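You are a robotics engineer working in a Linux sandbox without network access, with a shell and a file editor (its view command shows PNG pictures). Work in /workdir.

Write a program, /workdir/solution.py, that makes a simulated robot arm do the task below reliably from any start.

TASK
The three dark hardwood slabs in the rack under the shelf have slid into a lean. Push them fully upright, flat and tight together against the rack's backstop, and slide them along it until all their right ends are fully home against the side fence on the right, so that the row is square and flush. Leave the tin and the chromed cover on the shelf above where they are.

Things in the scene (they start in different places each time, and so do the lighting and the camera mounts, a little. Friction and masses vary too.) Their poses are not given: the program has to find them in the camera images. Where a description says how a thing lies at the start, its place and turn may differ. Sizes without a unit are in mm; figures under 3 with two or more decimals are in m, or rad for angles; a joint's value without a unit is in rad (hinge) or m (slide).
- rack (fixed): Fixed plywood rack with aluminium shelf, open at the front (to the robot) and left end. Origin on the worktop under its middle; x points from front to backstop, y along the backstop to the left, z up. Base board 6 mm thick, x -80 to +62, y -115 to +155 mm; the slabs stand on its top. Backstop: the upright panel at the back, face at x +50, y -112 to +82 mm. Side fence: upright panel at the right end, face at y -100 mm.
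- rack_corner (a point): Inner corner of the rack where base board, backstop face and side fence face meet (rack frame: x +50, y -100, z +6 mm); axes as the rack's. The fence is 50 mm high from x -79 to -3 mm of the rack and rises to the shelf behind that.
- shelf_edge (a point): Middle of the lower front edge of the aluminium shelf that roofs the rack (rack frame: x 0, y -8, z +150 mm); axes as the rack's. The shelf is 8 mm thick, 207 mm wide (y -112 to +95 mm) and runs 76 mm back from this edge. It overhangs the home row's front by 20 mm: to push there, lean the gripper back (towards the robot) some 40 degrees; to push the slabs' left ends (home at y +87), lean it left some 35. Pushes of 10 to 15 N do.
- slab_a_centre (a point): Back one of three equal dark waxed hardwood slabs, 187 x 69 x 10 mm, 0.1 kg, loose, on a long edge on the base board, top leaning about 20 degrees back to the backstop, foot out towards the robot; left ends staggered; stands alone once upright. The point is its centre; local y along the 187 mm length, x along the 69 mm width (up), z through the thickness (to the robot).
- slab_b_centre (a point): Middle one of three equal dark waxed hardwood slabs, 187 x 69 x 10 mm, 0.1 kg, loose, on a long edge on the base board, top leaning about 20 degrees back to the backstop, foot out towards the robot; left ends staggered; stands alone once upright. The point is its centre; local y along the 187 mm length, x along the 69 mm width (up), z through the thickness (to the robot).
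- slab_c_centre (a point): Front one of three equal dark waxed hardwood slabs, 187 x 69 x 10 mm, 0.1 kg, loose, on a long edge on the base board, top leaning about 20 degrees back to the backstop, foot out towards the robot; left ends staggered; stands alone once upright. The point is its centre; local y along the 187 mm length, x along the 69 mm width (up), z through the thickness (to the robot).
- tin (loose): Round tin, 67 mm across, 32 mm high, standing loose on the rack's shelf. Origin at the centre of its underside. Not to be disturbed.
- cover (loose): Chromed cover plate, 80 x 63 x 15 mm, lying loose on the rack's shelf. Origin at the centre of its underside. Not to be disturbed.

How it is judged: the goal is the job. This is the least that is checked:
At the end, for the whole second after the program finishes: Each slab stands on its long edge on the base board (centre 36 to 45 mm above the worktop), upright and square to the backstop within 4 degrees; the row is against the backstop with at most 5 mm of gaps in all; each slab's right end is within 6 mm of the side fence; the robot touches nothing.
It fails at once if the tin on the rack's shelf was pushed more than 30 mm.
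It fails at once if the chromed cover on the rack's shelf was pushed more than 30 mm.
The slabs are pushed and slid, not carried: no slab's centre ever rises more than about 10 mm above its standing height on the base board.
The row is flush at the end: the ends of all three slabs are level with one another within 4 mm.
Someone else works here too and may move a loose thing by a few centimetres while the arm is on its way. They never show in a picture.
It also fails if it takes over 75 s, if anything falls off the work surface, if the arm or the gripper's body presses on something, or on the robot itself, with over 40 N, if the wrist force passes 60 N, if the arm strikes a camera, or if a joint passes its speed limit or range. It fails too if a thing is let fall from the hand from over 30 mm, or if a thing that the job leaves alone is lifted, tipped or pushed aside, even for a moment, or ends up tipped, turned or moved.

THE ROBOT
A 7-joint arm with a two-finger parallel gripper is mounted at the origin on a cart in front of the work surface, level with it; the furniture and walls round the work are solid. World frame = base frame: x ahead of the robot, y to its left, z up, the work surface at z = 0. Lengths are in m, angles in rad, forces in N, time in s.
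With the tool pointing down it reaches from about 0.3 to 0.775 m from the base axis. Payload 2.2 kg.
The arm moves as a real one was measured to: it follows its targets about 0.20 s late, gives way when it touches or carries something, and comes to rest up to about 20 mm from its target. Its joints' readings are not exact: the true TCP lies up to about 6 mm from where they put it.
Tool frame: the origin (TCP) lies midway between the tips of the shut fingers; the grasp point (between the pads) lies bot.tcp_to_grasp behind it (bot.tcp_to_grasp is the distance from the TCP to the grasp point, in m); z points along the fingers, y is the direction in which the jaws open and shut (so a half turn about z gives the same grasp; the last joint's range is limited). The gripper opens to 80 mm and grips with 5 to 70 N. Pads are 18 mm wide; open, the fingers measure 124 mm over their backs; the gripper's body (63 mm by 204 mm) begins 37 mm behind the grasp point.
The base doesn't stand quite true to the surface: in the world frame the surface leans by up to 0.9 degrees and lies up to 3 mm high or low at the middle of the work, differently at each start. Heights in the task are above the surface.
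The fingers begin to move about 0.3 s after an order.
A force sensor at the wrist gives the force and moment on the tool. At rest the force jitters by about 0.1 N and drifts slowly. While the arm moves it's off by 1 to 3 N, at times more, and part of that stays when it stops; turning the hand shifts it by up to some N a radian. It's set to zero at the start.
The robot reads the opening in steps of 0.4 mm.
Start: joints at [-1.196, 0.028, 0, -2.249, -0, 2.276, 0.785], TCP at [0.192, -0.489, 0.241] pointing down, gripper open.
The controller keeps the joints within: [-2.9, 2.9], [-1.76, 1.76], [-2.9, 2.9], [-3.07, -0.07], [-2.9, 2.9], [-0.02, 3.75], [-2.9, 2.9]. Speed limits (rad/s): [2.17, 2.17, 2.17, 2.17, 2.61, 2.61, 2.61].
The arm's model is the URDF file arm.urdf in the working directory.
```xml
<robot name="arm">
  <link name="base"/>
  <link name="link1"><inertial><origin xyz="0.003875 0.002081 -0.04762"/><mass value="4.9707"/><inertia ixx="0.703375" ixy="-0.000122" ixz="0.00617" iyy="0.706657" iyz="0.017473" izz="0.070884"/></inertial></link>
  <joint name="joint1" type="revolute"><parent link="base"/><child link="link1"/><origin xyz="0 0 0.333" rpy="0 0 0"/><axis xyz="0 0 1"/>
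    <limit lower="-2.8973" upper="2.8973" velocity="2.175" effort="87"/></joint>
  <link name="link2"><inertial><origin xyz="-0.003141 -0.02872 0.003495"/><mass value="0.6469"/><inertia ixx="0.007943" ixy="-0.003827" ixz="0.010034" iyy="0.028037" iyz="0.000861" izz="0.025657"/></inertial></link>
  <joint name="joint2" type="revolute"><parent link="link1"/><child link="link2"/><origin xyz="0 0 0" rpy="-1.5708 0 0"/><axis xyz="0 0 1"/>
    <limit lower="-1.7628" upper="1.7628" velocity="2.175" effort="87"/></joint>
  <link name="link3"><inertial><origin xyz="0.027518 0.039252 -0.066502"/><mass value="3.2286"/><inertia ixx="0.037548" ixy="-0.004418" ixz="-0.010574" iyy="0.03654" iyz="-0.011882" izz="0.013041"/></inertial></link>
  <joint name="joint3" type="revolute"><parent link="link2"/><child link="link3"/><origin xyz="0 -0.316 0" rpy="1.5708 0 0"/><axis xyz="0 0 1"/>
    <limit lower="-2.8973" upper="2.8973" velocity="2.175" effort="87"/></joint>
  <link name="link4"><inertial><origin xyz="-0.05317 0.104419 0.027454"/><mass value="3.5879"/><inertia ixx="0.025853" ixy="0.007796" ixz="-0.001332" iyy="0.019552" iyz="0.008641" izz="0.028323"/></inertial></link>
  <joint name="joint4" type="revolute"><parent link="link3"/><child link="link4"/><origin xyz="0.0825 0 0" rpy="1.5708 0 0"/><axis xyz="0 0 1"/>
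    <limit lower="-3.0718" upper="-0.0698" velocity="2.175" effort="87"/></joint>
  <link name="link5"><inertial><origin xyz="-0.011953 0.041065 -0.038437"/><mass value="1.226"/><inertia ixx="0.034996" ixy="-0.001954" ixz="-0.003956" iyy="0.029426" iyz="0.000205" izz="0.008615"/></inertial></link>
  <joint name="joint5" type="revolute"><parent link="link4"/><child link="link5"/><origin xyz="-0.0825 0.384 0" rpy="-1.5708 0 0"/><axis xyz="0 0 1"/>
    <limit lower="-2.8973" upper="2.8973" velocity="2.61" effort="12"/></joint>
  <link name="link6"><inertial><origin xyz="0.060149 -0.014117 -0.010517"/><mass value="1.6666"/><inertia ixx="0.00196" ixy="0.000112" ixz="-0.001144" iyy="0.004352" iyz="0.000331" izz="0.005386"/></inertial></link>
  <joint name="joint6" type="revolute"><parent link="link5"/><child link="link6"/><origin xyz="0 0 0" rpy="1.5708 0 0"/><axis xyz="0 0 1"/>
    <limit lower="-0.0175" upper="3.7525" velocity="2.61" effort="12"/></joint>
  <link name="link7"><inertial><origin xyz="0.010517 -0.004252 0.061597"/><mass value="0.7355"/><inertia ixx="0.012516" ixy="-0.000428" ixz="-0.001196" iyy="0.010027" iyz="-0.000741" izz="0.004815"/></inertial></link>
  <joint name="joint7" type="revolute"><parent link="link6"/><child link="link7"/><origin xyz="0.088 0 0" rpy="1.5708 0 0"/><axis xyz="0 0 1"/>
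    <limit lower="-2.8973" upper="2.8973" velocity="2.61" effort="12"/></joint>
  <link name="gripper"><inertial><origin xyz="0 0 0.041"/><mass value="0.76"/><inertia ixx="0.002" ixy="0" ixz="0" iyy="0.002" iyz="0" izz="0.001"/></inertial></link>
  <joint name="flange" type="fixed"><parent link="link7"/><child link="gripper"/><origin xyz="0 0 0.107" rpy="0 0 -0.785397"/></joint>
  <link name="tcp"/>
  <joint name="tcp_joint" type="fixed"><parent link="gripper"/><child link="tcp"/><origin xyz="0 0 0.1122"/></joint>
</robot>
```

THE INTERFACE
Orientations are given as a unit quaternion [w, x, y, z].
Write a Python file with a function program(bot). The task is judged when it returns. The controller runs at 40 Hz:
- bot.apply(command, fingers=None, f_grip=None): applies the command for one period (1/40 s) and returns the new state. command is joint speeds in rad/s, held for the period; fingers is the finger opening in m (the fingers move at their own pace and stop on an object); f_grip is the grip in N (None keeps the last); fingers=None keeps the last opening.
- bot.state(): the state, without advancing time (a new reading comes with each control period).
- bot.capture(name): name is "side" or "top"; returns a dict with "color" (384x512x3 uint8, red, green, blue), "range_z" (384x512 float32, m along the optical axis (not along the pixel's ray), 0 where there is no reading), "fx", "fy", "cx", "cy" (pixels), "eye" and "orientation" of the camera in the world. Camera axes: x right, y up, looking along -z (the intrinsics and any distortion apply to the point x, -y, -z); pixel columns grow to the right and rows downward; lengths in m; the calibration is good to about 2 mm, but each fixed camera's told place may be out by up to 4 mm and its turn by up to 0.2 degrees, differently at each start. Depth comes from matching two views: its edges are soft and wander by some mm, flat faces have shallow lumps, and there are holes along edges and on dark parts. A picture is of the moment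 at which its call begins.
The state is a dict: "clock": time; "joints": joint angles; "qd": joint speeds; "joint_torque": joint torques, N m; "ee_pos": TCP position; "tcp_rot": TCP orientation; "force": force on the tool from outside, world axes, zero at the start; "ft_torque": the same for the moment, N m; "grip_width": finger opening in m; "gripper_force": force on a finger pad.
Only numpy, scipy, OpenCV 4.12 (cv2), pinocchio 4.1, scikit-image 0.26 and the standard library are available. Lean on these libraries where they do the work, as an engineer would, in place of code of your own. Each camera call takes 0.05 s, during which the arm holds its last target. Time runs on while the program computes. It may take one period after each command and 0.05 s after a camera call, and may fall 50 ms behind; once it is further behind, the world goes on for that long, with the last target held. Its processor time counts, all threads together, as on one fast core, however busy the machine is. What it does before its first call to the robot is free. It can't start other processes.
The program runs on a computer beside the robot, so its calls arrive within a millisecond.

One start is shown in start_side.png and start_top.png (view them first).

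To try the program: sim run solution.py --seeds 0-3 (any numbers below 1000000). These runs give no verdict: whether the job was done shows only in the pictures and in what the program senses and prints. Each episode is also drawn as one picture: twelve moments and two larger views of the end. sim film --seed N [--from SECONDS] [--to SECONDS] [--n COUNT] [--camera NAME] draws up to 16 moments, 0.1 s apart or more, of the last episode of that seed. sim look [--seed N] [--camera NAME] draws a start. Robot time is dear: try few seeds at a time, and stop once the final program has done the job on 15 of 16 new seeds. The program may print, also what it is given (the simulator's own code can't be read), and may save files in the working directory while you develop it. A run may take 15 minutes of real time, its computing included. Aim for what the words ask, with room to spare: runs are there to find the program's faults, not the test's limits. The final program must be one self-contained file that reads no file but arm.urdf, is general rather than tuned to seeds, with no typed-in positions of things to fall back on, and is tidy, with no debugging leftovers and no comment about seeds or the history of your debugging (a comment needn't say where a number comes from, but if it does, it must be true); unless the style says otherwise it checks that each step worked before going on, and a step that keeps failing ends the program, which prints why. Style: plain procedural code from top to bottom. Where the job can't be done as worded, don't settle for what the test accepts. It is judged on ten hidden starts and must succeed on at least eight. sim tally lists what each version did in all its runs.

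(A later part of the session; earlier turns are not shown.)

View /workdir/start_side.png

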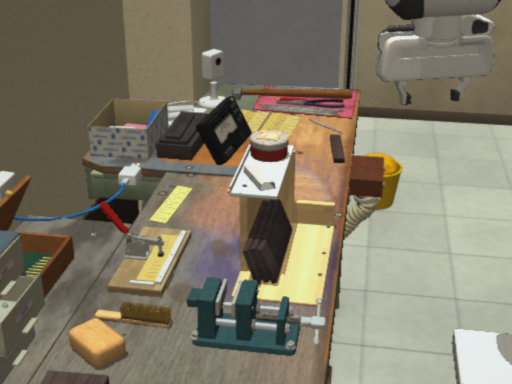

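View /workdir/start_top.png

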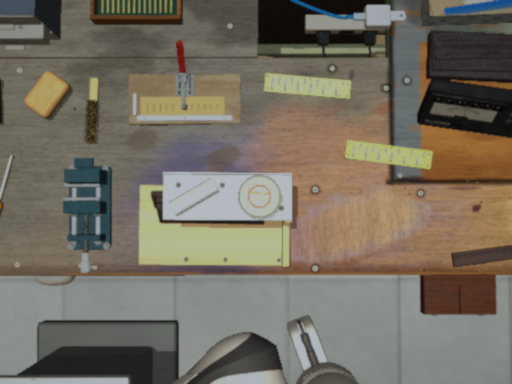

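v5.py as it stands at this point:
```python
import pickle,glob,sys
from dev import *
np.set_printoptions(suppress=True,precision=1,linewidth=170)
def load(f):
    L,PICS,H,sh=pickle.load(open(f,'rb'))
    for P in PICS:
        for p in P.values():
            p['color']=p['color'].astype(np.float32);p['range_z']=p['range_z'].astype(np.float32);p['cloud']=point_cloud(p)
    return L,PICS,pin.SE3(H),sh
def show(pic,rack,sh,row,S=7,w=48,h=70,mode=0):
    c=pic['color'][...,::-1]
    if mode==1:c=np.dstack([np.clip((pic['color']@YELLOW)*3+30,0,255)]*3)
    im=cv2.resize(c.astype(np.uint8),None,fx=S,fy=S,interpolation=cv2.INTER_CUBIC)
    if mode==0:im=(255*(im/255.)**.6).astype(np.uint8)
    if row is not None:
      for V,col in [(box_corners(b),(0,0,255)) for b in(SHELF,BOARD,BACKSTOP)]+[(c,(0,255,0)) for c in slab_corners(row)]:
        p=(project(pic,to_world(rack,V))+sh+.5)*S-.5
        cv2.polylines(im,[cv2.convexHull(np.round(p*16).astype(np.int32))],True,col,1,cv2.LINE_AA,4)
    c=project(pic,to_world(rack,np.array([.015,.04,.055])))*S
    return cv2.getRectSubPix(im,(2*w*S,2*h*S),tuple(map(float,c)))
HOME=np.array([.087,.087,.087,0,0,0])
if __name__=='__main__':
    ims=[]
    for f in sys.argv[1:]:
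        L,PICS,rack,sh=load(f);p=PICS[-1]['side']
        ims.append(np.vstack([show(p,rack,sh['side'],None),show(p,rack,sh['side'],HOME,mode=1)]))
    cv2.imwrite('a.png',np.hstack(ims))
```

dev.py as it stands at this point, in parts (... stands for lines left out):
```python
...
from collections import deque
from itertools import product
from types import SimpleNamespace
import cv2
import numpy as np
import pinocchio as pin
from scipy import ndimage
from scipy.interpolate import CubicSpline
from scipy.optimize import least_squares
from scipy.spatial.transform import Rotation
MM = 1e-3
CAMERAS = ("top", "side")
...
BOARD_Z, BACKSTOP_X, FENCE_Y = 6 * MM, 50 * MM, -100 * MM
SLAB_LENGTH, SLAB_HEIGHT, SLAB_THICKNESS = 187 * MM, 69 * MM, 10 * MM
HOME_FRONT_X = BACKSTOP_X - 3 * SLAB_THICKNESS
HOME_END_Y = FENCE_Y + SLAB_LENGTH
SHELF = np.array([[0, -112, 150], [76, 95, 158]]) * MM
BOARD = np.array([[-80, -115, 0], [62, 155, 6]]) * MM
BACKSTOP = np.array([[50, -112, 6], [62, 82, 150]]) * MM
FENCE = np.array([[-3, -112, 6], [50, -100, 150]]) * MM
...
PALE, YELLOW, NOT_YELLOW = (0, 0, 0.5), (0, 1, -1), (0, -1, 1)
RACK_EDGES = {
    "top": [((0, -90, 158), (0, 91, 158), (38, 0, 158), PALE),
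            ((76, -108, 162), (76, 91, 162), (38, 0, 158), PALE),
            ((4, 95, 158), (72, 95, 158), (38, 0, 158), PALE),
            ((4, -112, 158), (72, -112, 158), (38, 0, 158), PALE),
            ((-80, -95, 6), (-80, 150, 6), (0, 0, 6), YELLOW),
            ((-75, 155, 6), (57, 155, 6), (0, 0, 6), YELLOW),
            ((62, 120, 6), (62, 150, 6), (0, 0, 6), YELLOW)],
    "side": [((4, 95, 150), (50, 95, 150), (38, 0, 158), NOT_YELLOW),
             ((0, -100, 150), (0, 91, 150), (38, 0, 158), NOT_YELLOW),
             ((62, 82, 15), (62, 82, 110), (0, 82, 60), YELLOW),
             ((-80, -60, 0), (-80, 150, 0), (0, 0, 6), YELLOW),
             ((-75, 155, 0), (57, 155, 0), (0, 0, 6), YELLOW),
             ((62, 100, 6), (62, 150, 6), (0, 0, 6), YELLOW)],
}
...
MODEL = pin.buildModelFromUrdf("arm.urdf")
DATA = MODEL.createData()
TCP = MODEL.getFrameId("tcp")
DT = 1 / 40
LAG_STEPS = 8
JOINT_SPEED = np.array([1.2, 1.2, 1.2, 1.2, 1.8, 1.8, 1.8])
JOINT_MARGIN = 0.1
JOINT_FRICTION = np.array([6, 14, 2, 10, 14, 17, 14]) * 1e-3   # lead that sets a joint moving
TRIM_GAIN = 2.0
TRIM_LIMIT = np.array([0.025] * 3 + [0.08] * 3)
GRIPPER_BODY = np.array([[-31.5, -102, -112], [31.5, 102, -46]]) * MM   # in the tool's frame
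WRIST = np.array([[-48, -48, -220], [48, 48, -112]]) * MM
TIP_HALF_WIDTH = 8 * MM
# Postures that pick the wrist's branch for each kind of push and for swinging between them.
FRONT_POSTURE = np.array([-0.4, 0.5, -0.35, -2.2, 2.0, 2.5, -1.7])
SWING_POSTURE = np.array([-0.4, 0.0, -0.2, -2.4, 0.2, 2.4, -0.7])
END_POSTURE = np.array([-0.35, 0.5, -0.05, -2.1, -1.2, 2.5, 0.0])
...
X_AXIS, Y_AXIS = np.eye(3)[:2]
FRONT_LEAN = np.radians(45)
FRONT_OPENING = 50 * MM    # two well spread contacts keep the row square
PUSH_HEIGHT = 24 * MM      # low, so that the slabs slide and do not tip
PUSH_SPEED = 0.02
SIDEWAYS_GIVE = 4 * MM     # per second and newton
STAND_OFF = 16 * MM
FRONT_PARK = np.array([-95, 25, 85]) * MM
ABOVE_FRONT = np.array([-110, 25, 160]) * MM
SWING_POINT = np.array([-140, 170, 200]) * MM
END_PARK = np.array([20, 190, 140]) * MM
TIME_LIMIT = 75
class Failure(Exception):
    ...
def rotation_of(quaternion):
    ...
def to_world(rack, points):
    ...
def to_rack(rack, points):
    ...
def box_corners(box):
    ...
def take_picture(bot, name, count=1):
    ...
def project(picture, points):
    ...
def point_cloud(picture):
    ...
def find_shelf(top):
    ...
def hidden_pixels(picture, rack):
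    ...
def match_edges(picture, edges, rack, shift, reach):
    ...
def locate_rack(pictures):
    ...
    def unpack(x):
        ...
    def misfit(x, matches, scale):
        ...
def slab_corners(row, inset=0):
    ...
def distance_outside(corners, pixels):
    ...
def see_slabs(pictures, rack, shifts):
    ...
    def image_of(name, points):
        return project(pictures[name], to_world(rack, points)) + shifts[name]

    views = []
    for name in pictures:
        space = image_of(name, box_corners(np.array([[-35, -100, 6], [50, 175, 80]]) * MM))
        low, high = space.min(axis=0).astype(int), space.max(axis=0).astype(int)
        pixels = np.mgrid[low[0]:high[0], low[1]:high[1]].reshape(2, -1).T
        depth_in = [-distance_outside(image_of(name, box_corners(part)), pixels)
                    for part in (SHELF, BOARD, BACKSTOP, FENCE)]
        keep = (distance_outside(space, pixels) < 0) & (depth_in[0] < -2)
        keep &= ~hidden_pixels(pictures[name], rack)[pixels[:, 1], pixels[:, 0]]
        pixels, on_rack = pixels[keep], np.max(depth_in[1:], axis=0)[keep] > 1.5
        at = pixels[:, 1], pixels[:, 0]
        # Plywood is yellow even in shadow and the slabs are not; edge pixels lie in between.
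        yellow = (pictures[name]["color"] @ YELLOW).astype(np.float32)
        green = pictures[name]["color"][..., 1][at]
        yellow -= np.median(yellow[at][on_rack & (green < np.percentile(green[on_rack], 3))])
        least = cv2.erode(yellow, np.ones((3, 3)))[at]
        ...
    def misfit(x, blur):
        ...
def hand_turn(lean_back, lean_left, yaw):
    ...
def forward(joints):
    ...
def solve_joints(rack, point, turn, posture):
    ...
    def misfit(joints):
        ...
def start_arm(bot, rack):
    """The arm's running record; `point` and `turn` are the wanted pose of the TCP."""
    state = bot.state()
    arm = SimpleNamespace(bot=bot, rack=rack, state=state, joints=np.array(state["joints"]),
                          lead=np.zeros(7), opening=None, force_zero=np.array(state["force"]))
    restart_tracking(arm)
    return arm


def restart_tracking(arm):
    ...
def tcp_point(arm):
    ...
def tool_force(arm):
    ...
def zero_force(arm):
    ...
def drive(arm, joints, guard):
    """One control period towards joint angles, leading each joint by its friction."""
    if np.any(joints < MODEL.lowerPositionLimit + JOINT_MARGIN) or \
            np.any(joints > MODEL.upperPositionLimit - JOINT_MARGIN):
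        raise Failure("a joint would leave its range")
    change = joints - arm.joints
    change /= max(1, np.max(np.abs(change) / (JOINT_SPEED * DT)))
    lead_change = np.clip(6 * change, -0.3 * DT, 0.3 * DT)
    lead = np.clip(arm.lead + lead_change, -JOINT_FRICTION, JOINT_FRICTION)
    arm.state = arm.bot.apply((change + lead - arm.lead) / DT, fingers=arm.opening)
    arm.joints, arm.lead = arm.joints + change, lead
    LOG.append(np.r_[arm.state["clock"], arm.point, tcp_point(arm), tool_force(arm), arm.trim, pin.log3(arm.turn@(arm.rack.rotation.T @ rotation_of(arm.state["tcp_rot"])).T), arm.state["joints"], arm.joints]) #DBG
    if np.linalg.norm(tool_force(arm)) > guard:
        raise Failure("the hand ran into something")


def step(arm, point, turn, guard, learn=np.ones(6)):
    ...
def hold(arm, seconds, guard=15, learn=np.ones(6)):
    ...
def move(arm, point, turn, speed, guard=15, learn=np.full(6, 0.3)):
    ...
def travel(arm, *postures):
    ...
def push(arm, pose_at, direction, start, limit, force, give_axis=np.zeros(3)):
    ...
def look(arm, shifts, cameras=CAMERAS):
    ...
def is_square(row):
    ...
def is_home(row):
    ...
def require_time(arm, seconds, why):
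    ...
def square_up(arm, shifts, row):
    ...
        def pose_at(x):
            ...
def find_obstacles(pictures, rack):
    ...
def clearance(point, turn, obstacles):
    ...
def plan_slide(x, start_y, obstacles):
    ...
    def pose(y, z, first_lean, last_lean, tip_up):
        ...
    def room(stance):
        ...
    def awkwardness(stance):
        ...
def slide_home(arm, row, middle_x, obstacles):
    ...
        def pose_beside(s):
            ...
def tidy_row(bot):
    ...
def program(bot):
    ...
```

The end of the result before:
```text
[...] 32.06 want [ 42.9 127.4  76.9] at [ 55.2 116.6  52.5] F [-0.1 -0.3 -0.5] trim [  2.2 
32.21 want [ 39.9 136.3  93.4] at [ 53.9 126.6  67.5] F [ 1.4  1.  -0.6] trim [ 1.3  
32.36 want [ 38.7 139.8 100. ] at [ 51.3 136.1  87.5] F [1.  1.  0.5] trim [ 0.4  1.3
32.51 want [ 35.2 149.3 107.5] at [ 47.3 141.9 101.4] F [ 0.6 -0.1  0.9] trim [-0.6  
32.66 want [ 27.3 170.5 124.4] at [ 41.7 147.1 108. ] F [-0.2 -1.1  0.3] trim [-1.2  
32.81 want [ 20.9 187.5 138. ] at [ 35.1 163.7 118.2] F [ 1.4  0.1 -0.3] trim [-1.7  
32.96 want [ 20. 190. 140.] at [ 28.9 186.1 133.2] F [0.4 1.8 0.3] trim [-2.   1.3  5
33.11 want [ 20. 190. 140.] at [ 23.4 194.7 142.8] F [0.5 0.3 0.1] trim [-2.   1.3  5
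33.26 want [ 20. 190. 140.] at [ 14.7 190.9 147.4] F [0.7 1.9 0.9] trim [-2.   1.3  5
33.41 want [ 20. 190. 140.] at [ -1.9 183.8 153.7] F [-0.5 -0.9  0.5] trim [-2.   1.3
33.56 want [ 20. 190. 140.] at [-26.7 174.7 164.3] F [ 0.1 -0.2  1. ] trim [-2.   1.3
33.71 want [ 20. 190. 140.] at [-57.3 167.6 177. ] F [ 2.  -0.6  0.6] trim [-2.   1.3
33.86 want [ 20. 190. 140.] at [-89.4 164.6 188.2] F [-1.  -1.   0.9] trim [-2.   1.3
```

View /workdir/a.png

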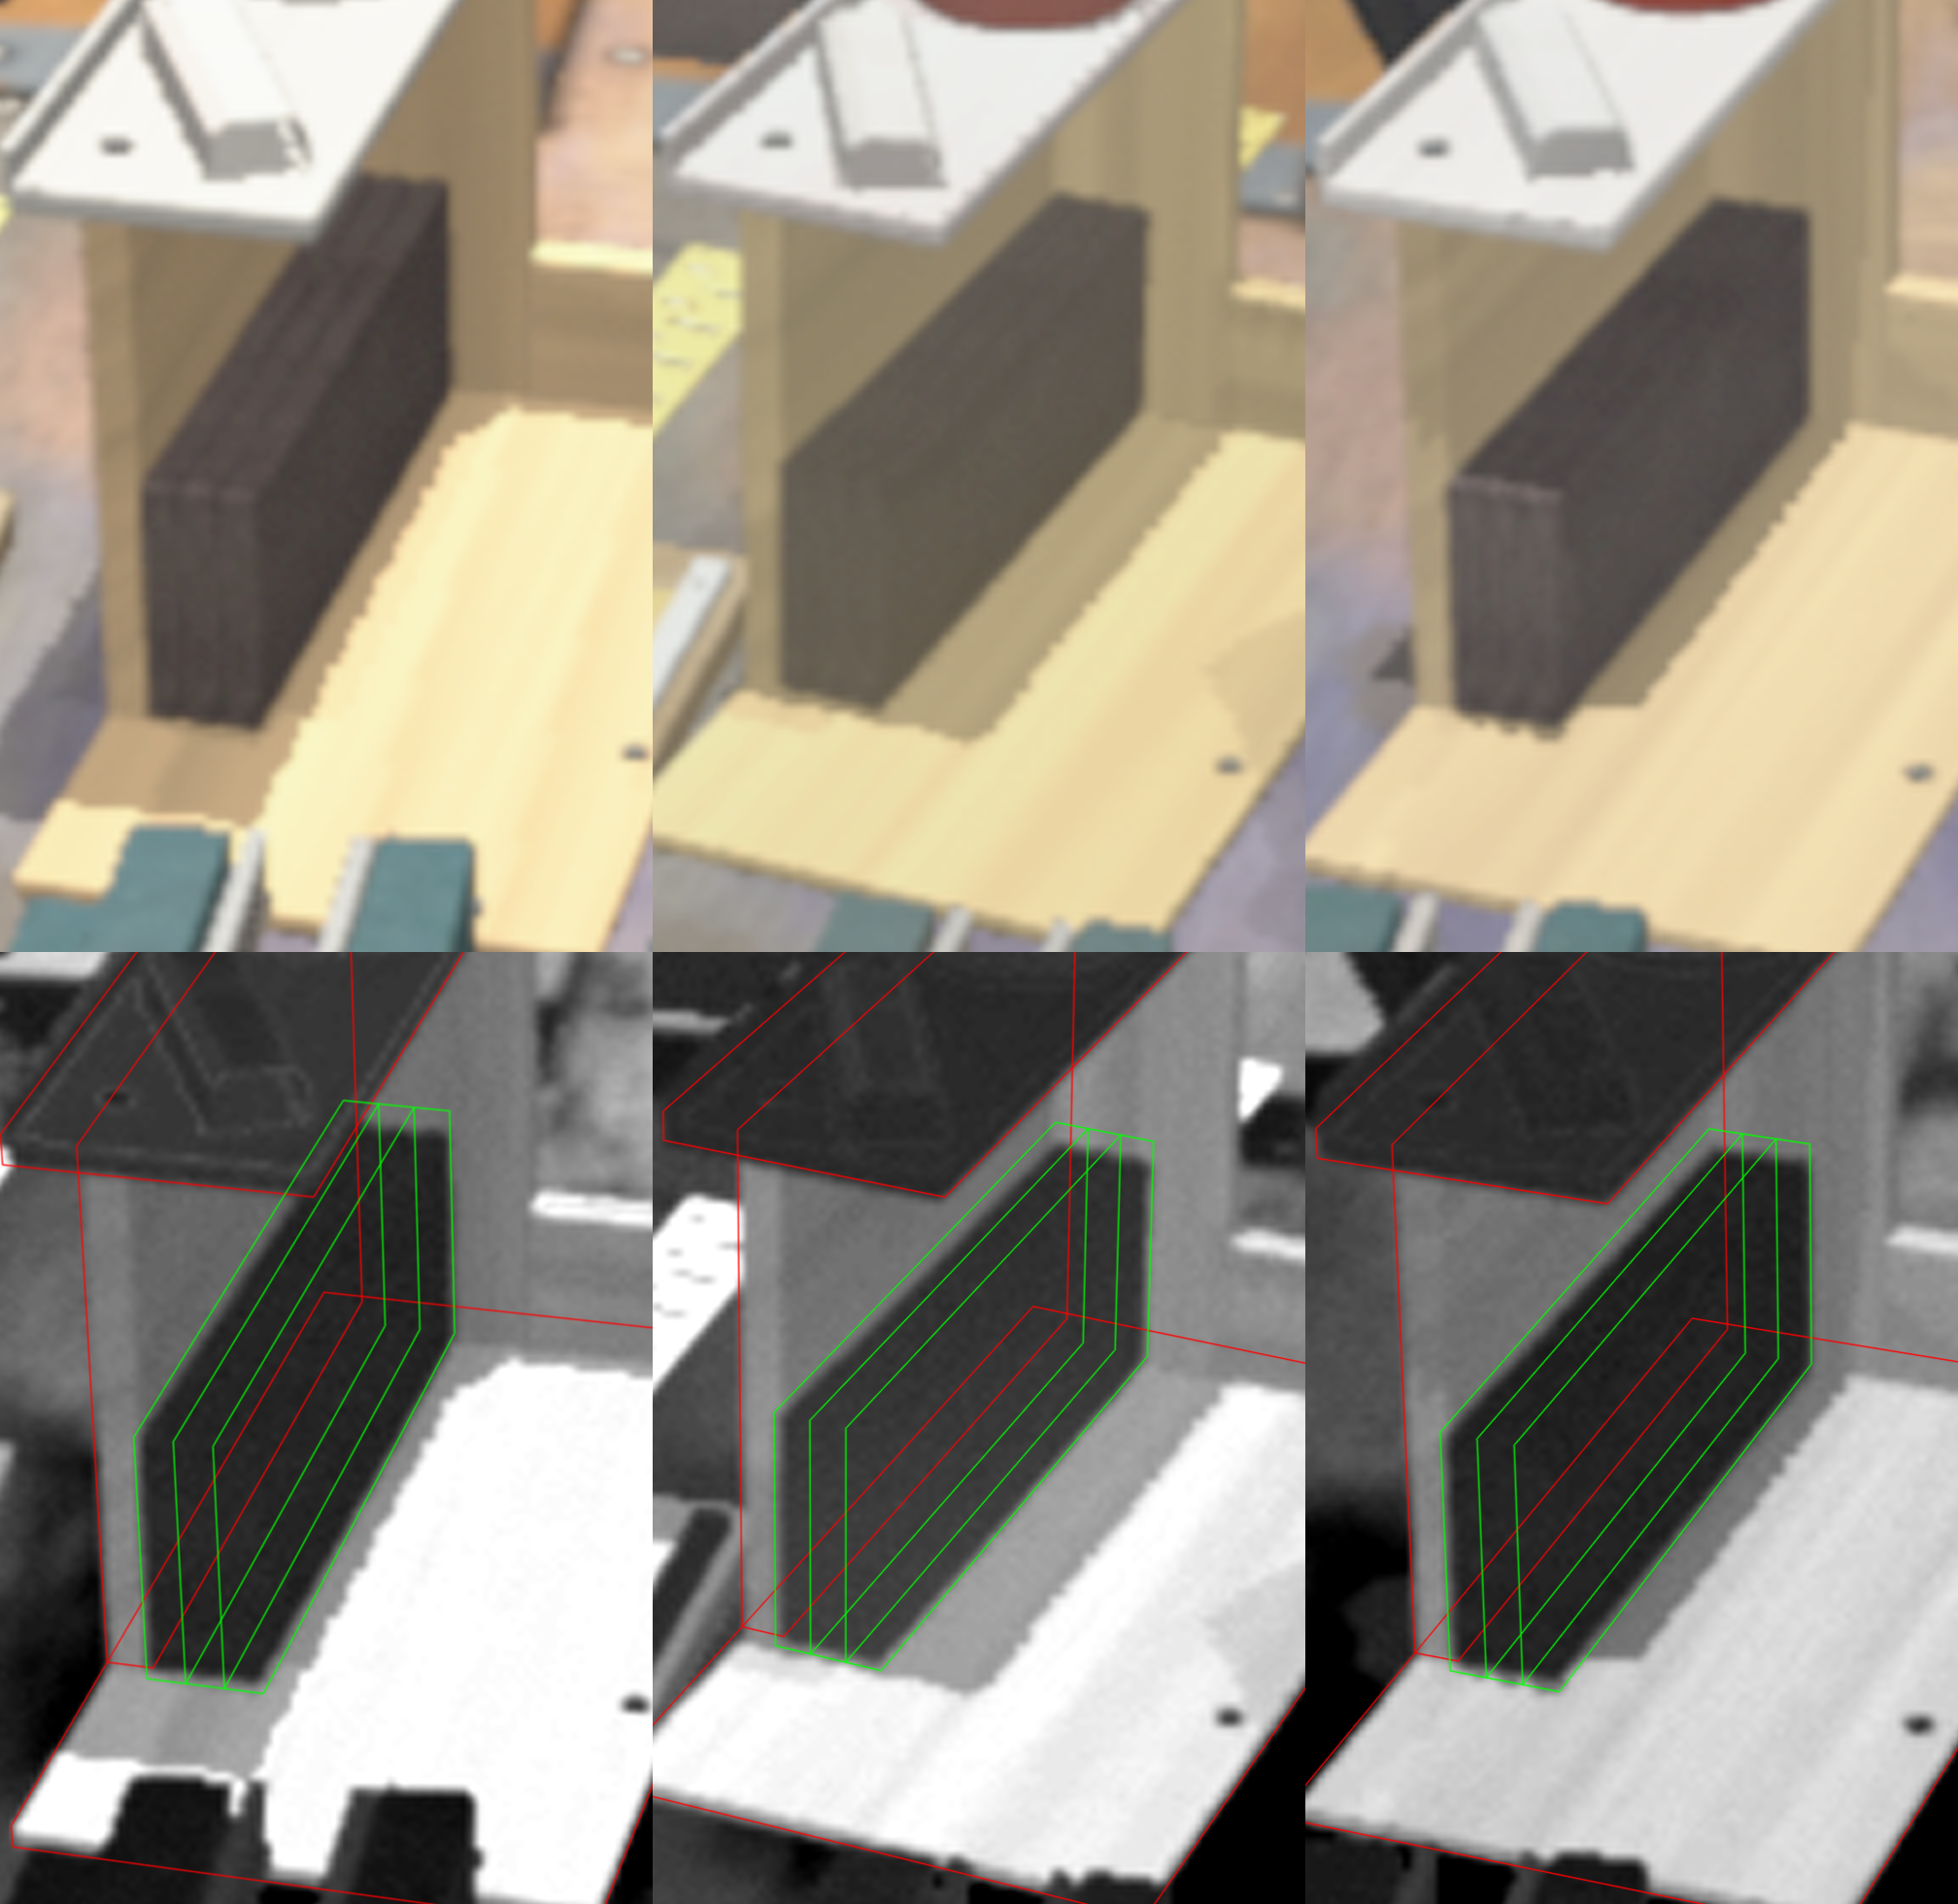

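```bash
cd /workdir; cat > fr.py <<'E'
from v5 import *
np.set_printoptions(precision=1)
for f in sorted(glob.glob('data/run_*')):
    L=pickle.load(open(f,'rb'))[0];C=L[:,26:33].copy();lead=np.zeros(7)
    for i in range(1,len(L)):
        lead=np.clip(lead+np.clip(6*(L[i,26:33]-L[i-1,26:33]),-.3*DT,.3*DT),-JOINT_FRICTION,JOINT_FRICTION);C[i]+=lead
    Q=L[:,19:26];V=ndimage.gaussian_filter1d(Q,1.5,axis=0,order=1)/DT;A=ndimage.gaussian_filter1d(Q,2,axis=0,order=2)/DT**2
    free=~ndimage.binary_dilation(np.linalg.norm(L[:,7:10],axis=1)>2.5,iterations=4)
    for nm,k0 in(('end',(L[:,23]<-.5)&(L[:,6]<.12)),('front',(L[:,23]>1.3)&(L[:,6]<.12))):
      out=[]
      for j in range(7):
        k=k0&free&(abs(V[:,j])>.008)&(abs(V[:,j])<.25)
        X=np.c_[V[:,j],np.sign(V[:,j]),np.ones(len(V)),A[:,j]][k];y=(np.roll(C[:,j],2)-Q[:,j])[k]
        out.append(np.linalg.lstsq(X,y,rcond=None)[0]*1e3)
      out=np.array(out);print(f[-8:],nm,'fric',out[:,1],'bias',out[:,2],'lag',out[:,0].round())
E
python fr.py; python - <<'E'
from v5 import *
L,P,rack,sh=load(glob.glob('data/run_441*')[0])
for n in CAMERAS:print(n,see_slabs({n:P[-1][n]},rack,sh))
E
```

```text
4414.pkl end fric [10.7 16.5  8.  20.5 18.5 22.2 15. ] bias [ -0.9  -6.3  -1.  -10.3  -1.   -3.2  -4.7] lag [ 33. 200.  86. 196. 147.  80. 201.]
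4414.pkl front fric [ 6.7 19.1  3.5 21.  20.3 21.1 29. ] bias [ -5.2  -7.9  -1.7 -12.1   7.1   2.1   1.8] lag [108. 207.  93. 164. 133.  98.  93.]
4602.pkl end fric [10.1 14.8  6.8 16.4 18.1 22.9 13.9] bias [-0.6 -6.6 -1.2 -8.7 -0.7 -3.6 -4.8] lag [ 37. 213.  98. 235. 147.  71. 212.]
4602.pkl front fric [ 7.6 19.4  4.  22.1 20.8 21.3 23.7] bias [ -3.8  -8.1  -1.7 -12.3   6.8   2.4  -1.5] lag [ 92. 207.  80. 170. 118.  94. 152.]
4865.pkl end fric [13.3 16.7 15.  20.4 20.2 17.3 26.3] bias [-3.1 -5.1 -1.7 -8.7 -0.2 -2.  -5.3] lag [215. 194. 100. 204. 127. 118. 144.]
4865.pkl front fric [ 7.4 18.9  4.2 22.  20.6 22.4 24.7] bias [ -4.1  -8.1  -1.4 -12.5   6.7   1.6  -0.5] lag [109. 208.  87. 170. 127. 100. 146.]
5161.pkl end fric [10.2 18.   7.6 22.4 19.9 22.2 14.9] bias [-0.3 -6.3 -1.8 -9.9 -0.6 -2.9 -4.9] lag [ 24. 188.  96. 205. 130.  83. 191.]
5161.pkl front fric [ 7.1 19.6  4.4 24.8 20.8 24.7 24.1] bias [ -3.3  -7.6  -1.4 -10.8   6.3   2.7  -2.8] lag [111. 204.  69. 157. 122. 100. 143.]
top (array([0.1, 0.1, 0.1, 0.2, 0. , 0. ]), np.float64(0.03359577067304935))
side (array([ 0.1,  0.1,  0.1,  0. ,  0. , -0.1]), np.float64(0.0031129344205731613))
```

```bash
cd /workdir; python - <<'E'
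s=open('dev.py').read()
s=s.replace('''        yellow -= np.median(yellow[at][on_rack & (green < np.percentile(green[on_rack], 3))])
''','''        darkest = np.median(yellow[at][on_rack & (green <= np.percentile(green[on_rack], 3))])
        yellow -= darkest if darkest < 14 else 0   # no slab need be in sight
''')
s=s.replace("np.array([6, 14, 2, 10, 14, 17, 14]) * 1e-3   # lead that sets a joint moving\n","np.array([8, 16, 5, 19, 18, 20, 16]) * 1e-3   # lead that sets a joint moving\nEXTRA_LAG = np.array([0, 0.07, 0, 0.06, 0, 0, 0.03])   # how much later than the rest a joint follows\n")
s=s.replace('''    lead_change = np.clip(6 * change, -0.3 * DT, 0.3 * DT)
    lead = np.clip(arm.lead + lead_change, -JOINT_FRICTION, JOINT_FRICTION)
''','''    arm.friction = np.clip(arm.friction + np.clip(8 * change, -0.3 * DT, 0.3 * DT),
                           -JOINT_FRICTION, JOINT_FRICTION)
    lead = arm.friction + EXTRA_LAG * change / DT
''').replace("leading each joint by its friction.","leading each joint by its friction and lag.")
s=s.replace("lead=np.zeros(7), opening=None, force_zero=np.array(state[\"force\"]))","friction=np.zeros(7), lead=np.zeros(7), opening=None,\n                          force_zero=np.array(state[\"force\"]))")
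s=s.replace("        yellow -= darkest","        see_slabs.d=getattr(see_slabs,'d',[])+[round(float(darkest),1)] #DBG\n        yellow -= darkest")
open('dev.py','w').write(s)
E
python - <<'E'
from v5 import *
for f in glob.glob('data/run_*')+glob.glob('old/run_*'):
    L,PP,rack,sh=load(f);see_slabs.d=[]
    print(f,[round(float(see_slabs(P,rack,sh)[1]),3) for P in PP[1:]],see_slabs.d)
E
mv data/run_* old/; sim run dev.py --seeds 6-9; cat > dr.py <<'E'
from v5 import *
for f in sorted(glob.glob('data/run_*')):
    L=pickle.load(open(f,'rb'))[0];k=np.where((L[:,23]<-.4)&(L[:,3]<.056)&(abs(np.gradient(L[:,3]))<1e-6)&(np.gradient(L[:,2])<-1e-4))[0]
    k=k[:np.argmax(np.diff(k)>5)][::8];print(f[-8:],'dx',(L[k,4]-L[k[0],1])*1e3,'\n   dz',(L[k,6]-L[k,3])*1e3)
E
python dr.py
```

```text
data/run_4865.pkl [0.001, 0.002, 0.0, 0.0, 0.0] [2.0, 2.0, 4.0, 2.0, 4.0, 38.0, 1.0, 38.0, 2.0]
data/run_4414.pkl [0.003, 0.0, 0.0, 0.003, 0.004, 0.003] [3.0, 2.0, 4.0, 2.0, 4.0, 34.0, 2.0, 34.0, 2.0, 34.0, 2.0]
data/run_5161.pkl [0.001, 0.0, 0.0, 0.0, 0.0] [1.0, 6.0, 3.0, 8.0, 3.0, 44.0, 7.0, 43.0, 7.0]
data/run_4602.pkl [0.001, 0.001, 0.0, 0.0, 0.003] [2.0, 0.0, 2.0, 0.0, 2.0, 44.0, 0.0, 44.0, 0.0]
old/run_4865.pkl [0.001, 0.0, 0.0, 0.002, 0.0] [2.0, 2.0, 4.0, 2.0, 4.0, 38.0, 2.0, 38.0, 2.0]
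old/run_4534.pkl [0.003, 0.001, 0.0, 0.001, 0.002] [1.0, 0.0, 10.0, 0.0, 10.0, 43.0, 0.0, 43.0, 0.0]
old/run_5161.pkl [0.001, 0.0, 0.0, 0.001, 0.0, 0.0, 0.0] [2.0, 6.0, 3.0, 8.0, 3.0, 43.0, 6.0, 43.0, 7.0, 43.0, 7.0, 43.0, 7.0]
seed 6: ran (44.88 s, 1.13 s of it while the program computed)
  peaks (forces smoothed over 0.04 s; joint_speed as a share of its limit): {'wrist_N': 14.53, 'joint_speed': 0.63}
  printed:
      rack [ 471.5 -351.2    0.9] [ 0.1  0.6 -3.8]
      see 3.8 [123.9 112.5 132.4  19.9   1.8  -0.6] 0.011
      stop 9.7 [17.  38.9 22.9] [43.7 38.9 24. ] [-12.7   1.6   4.8] 0.0
      see 12.2 [123.6 110.8 132.7  -0.    0.5  -0.7] 0.022
      see 16.2 [123.7 111.3 132.6  -0.1  -0.9   0.5] 0.0
      stance 157 [36. 20. 37.  0.] 12.1 1670
      stop 23.2 [38.1 93.3 34.7] [33.8 78.9 36. ] [-1.3  9.4  4.9] -3.9
      stop 26.8 [27.8 93.7 35.8] [25.2 85.  36. ] [0.5 5.1 2.9] -2.5
      stop 30.2 [48.  93.7 35.3] [45.6 83.8 36. ] [-0.1  5.   3.2] -2.0
      felt [85.3 85.7 85.7]
      see 36.1 [86.1 84.8 85.4 -0.3  1.1 -1.9] 0.006
      stop 40.8 [16.5 25.  23.6] [38.6 25.  24. ] [-12.5   2.4   6.2] 0.0
      see 43.2 [85.6 84.6 85.4 -0.3  0.3 -1.4] 0.027
    Done: the row is upright, tight and home.
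seed 7: ran (44.83 s, 0.9 s of it while the program computed)
  peaks (forces smoothed over 0.04 s; joint_speed as a share of its limit): {'wrist_N': 14.2, 'joint_speed': 0.64}
  printed:
      rack [ 469.5 -325.8    1.1] [ 0.4 -0.2 -6.9]
      see 3.8 [131.1 120.7 120.5  19.9   1.2  -0.4] 0.007
      stop 9.5 [16.7 26.7 23.3] [42.6 27.  24. ] [-12.9   2.1   4.4] 0.0
      see 12.1 [130.7 120.5 118.6  -0.2   0.   -0.5] 0.011
      see 16.1 [130.2 119.8 117.5   0.4   8.4  -5.8] 0.0
      stance 154 [48. 14. 32.  0.] 10.4 1484
      stop 23.0 [38.2 93.1 47.3] [34.3 78.  48. ] [-0.9  9.2  4. ] -3.1
      stop 26.5 [27.5 93.5 47.9] [25.5 85.7 48. ] [0.3 5.3 2.2] -1.9
      stop 30.1 [47.8 93.4 47.4] [45.3 80.9 48. ] [0.5 5.3 3.1] -2.1
      felt [85.1 85.5 85.4]
      see 36.0 [87.6 86.7 87.4 -0.   1.1 -1.9] 0.026
      stop 40.8 [16.6 24.9 23.6] [39.6 25.  24. ] [-12.5   1.3   6.2] 0.0
      see 43.3 [86.4 86.8 86.9 -0.1 -0.4 -0.6] 0.017
    Done: the row is upright, tight and home.
seed 8: ran (44.18 s, 0.98 s of it while the program computed)
  peaks (forces smoothed over 0.04 s; joint_speed as a share of its limit): {'wrist_N': 14.37, 'joint_speed': 0.64}
  printed:
      rack [ 468.2 -328.4    1. ] [0.  0.4 4.4]
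      see 3.9 [115.6 118.3 112.6  19.3   2.1  -0.7] 0.001
      stop 9.6 [18.9 25.1 22.8] [42.6 25.  24. ] [-13.2   2.7   5.9] 0.0
      see 12.1 [114.8 116.9 110.2   0.2  -0.3  -0.3] 0.005
      see 15.9 [118.1 120.4 113.3   1.4  -0.8  -0.4] 0.012
      stance 144 [44. 14. 37.  0.] 11.7 1445
      stop 22.3 [40.1 92.9 43.2] [33.6 77.7 44. ] [-0.6  8.8  4.9] -6.0
      stop 25.9 [30.5 93.1 44. ] [27.5 83.8 44. ] [-0.6  5.6  2.9] -2.1
      stop 29.5 [49.7 93.3 43.4] [47.  80.8 44. ] [-0.3  4.9  2.7] -2.6
      felt [84.9 85.1 85.3]
      see 35.3 [80.3 79.6 79.  -0.4  1.7 -1.8] 0.001
      stop 40.1 [18.7 24.9 23.5] [41. 25. 24.] [-12.7   2.5   6.2] 0.0
      see 42.6 [79.1 78.5 77.7 -0.1 -0.  -0.7] 0.002
    Done: the row is upright, tight and home.
seed 9: ran (43.7 s, 1.02 s of it while the program computed)
  peaks (forces smoothed over 0.04 s; joint_speed as a share of its limit): {'wrist_N': 14.38, 'joint_speed': 0.64}
  printed:
      rack [ 485.2 -378.    -1.8] [-0.2  0.5 -6.8]
      see 3.8 [124.3 127.  123.   20.2   0.1  -0.7] 0.001
      stop 9.3 [14.1 29.6 22.9] [37.5 29.5 24. ] [-12.7   2.9   4.8] 0.0
      see 11.8 [124.1 128.  123.4   0.1  -0.5  -0.4] 0.0
      see 15.8 [124.  127.4 123.1   0.6  -3.6   1.4] 0.0
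      stance 151 [28. 37. 37.  0.] 12.3 839
      stop 22.8 [35.5 87.8 27.8] [31.6 74.6 28. ] [-0.5  8.8  5.1] -3.2
      stop 26.2 [24.4 88.2 29.5] [23.  82.5 28. ] [-0.4  5.6  3.2] -1.8
      stop 29.4 [44.9 88.1 28.1] [43.5 81.6 28. ] [-1.2  6.1  3.6] -1.3
      felt [79.8 80.2 80.1]
      see 35.3 [86.8 87.8 87.8 -0.1  0.4 -0.4] 0.0
      stop 39.7 [14.  26.  23.6] [34.4 25.  24. ] [-12.8   2.7   6.7] 0.0
      see 42.0 [86.5 88.  88.  -0.1 -0.2 -0.7] 0.0
    Done: the row is upright, tight and home.
seed 6 drawn, picture: /workdir/pics/film_20_6.png
seed 7 drawn, picture: /workdir/pics/film_20_7.png
seed 8 drawn, picture: /workdir/pics/film_20_8.png
seed 9 drawn, picture: /workdir/pics/film_20_9.png
4 run
4682.pkl dx [ 0.8 -0.7  0.4 -2.9 -3.2 -2.3 -1.8 -1.2 -0.7 -0.3  0.1  0.4  0.5  0.6  0.6  0.8  0.8  0.7] 
   dz [-1.1 -2.7 -0.8 -1.4 -0.5  0.8  0.6  0.3  0.  -0.1 -0.2 -0.1  0.   0.1 -0.  -0.1 -0.3 -0.6]
4695.pkl dx [ 0.8 -1.3  2.   4.6  1.7 -1.1 -2.1 -2.6 -3.1 -3.  -2.3 -1.8 -1.1 -0.5 -0.1  0.   0.1  0.7  0.9  0.8] 
   dz [-0.8 -3.4 -0.5  3.4  2.5 -1.3 -2.2 -1.9 -1.5 -0.4  0.6  0.6  0.4  0.3  0.2  0.  -0.   0.  -0.2 -0.5]
4715.pkl dx [ 0.4 -1.1 -1.2 -1.6 -1.6 -1.4 -1.2 -1.  -0.7 -0.4 -0.2  0.   0.2  0.2  0.2  0.1  0.   0.1  0.5  0.4] 
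   dz [-1.3 -3.1 -1.6 -1.  -0.1  1.   1.4  1.   0.7  0.4  0.2  0.  -0.1 -0.2 -0.3 -0.3 -0.4 -0.5 -0.6 -1. ]
4851.pkl dx [ 0.  -1.4  2.4  4.9 -2.8 -7.1  0.2  1.6  0.9  0.  -0.5 -0.4  0.   0.2  0.3  0.1  0.1  0.3  0.5  0.8] 
   dz [-1.3 -2.6  1.1  3.3 -1.2 -4.8 -0.   1.3  1.4  1.5  1.5  1.5  1.5  1.3  1.1  0.6  0.2  0.1  0.1  0. ]
```

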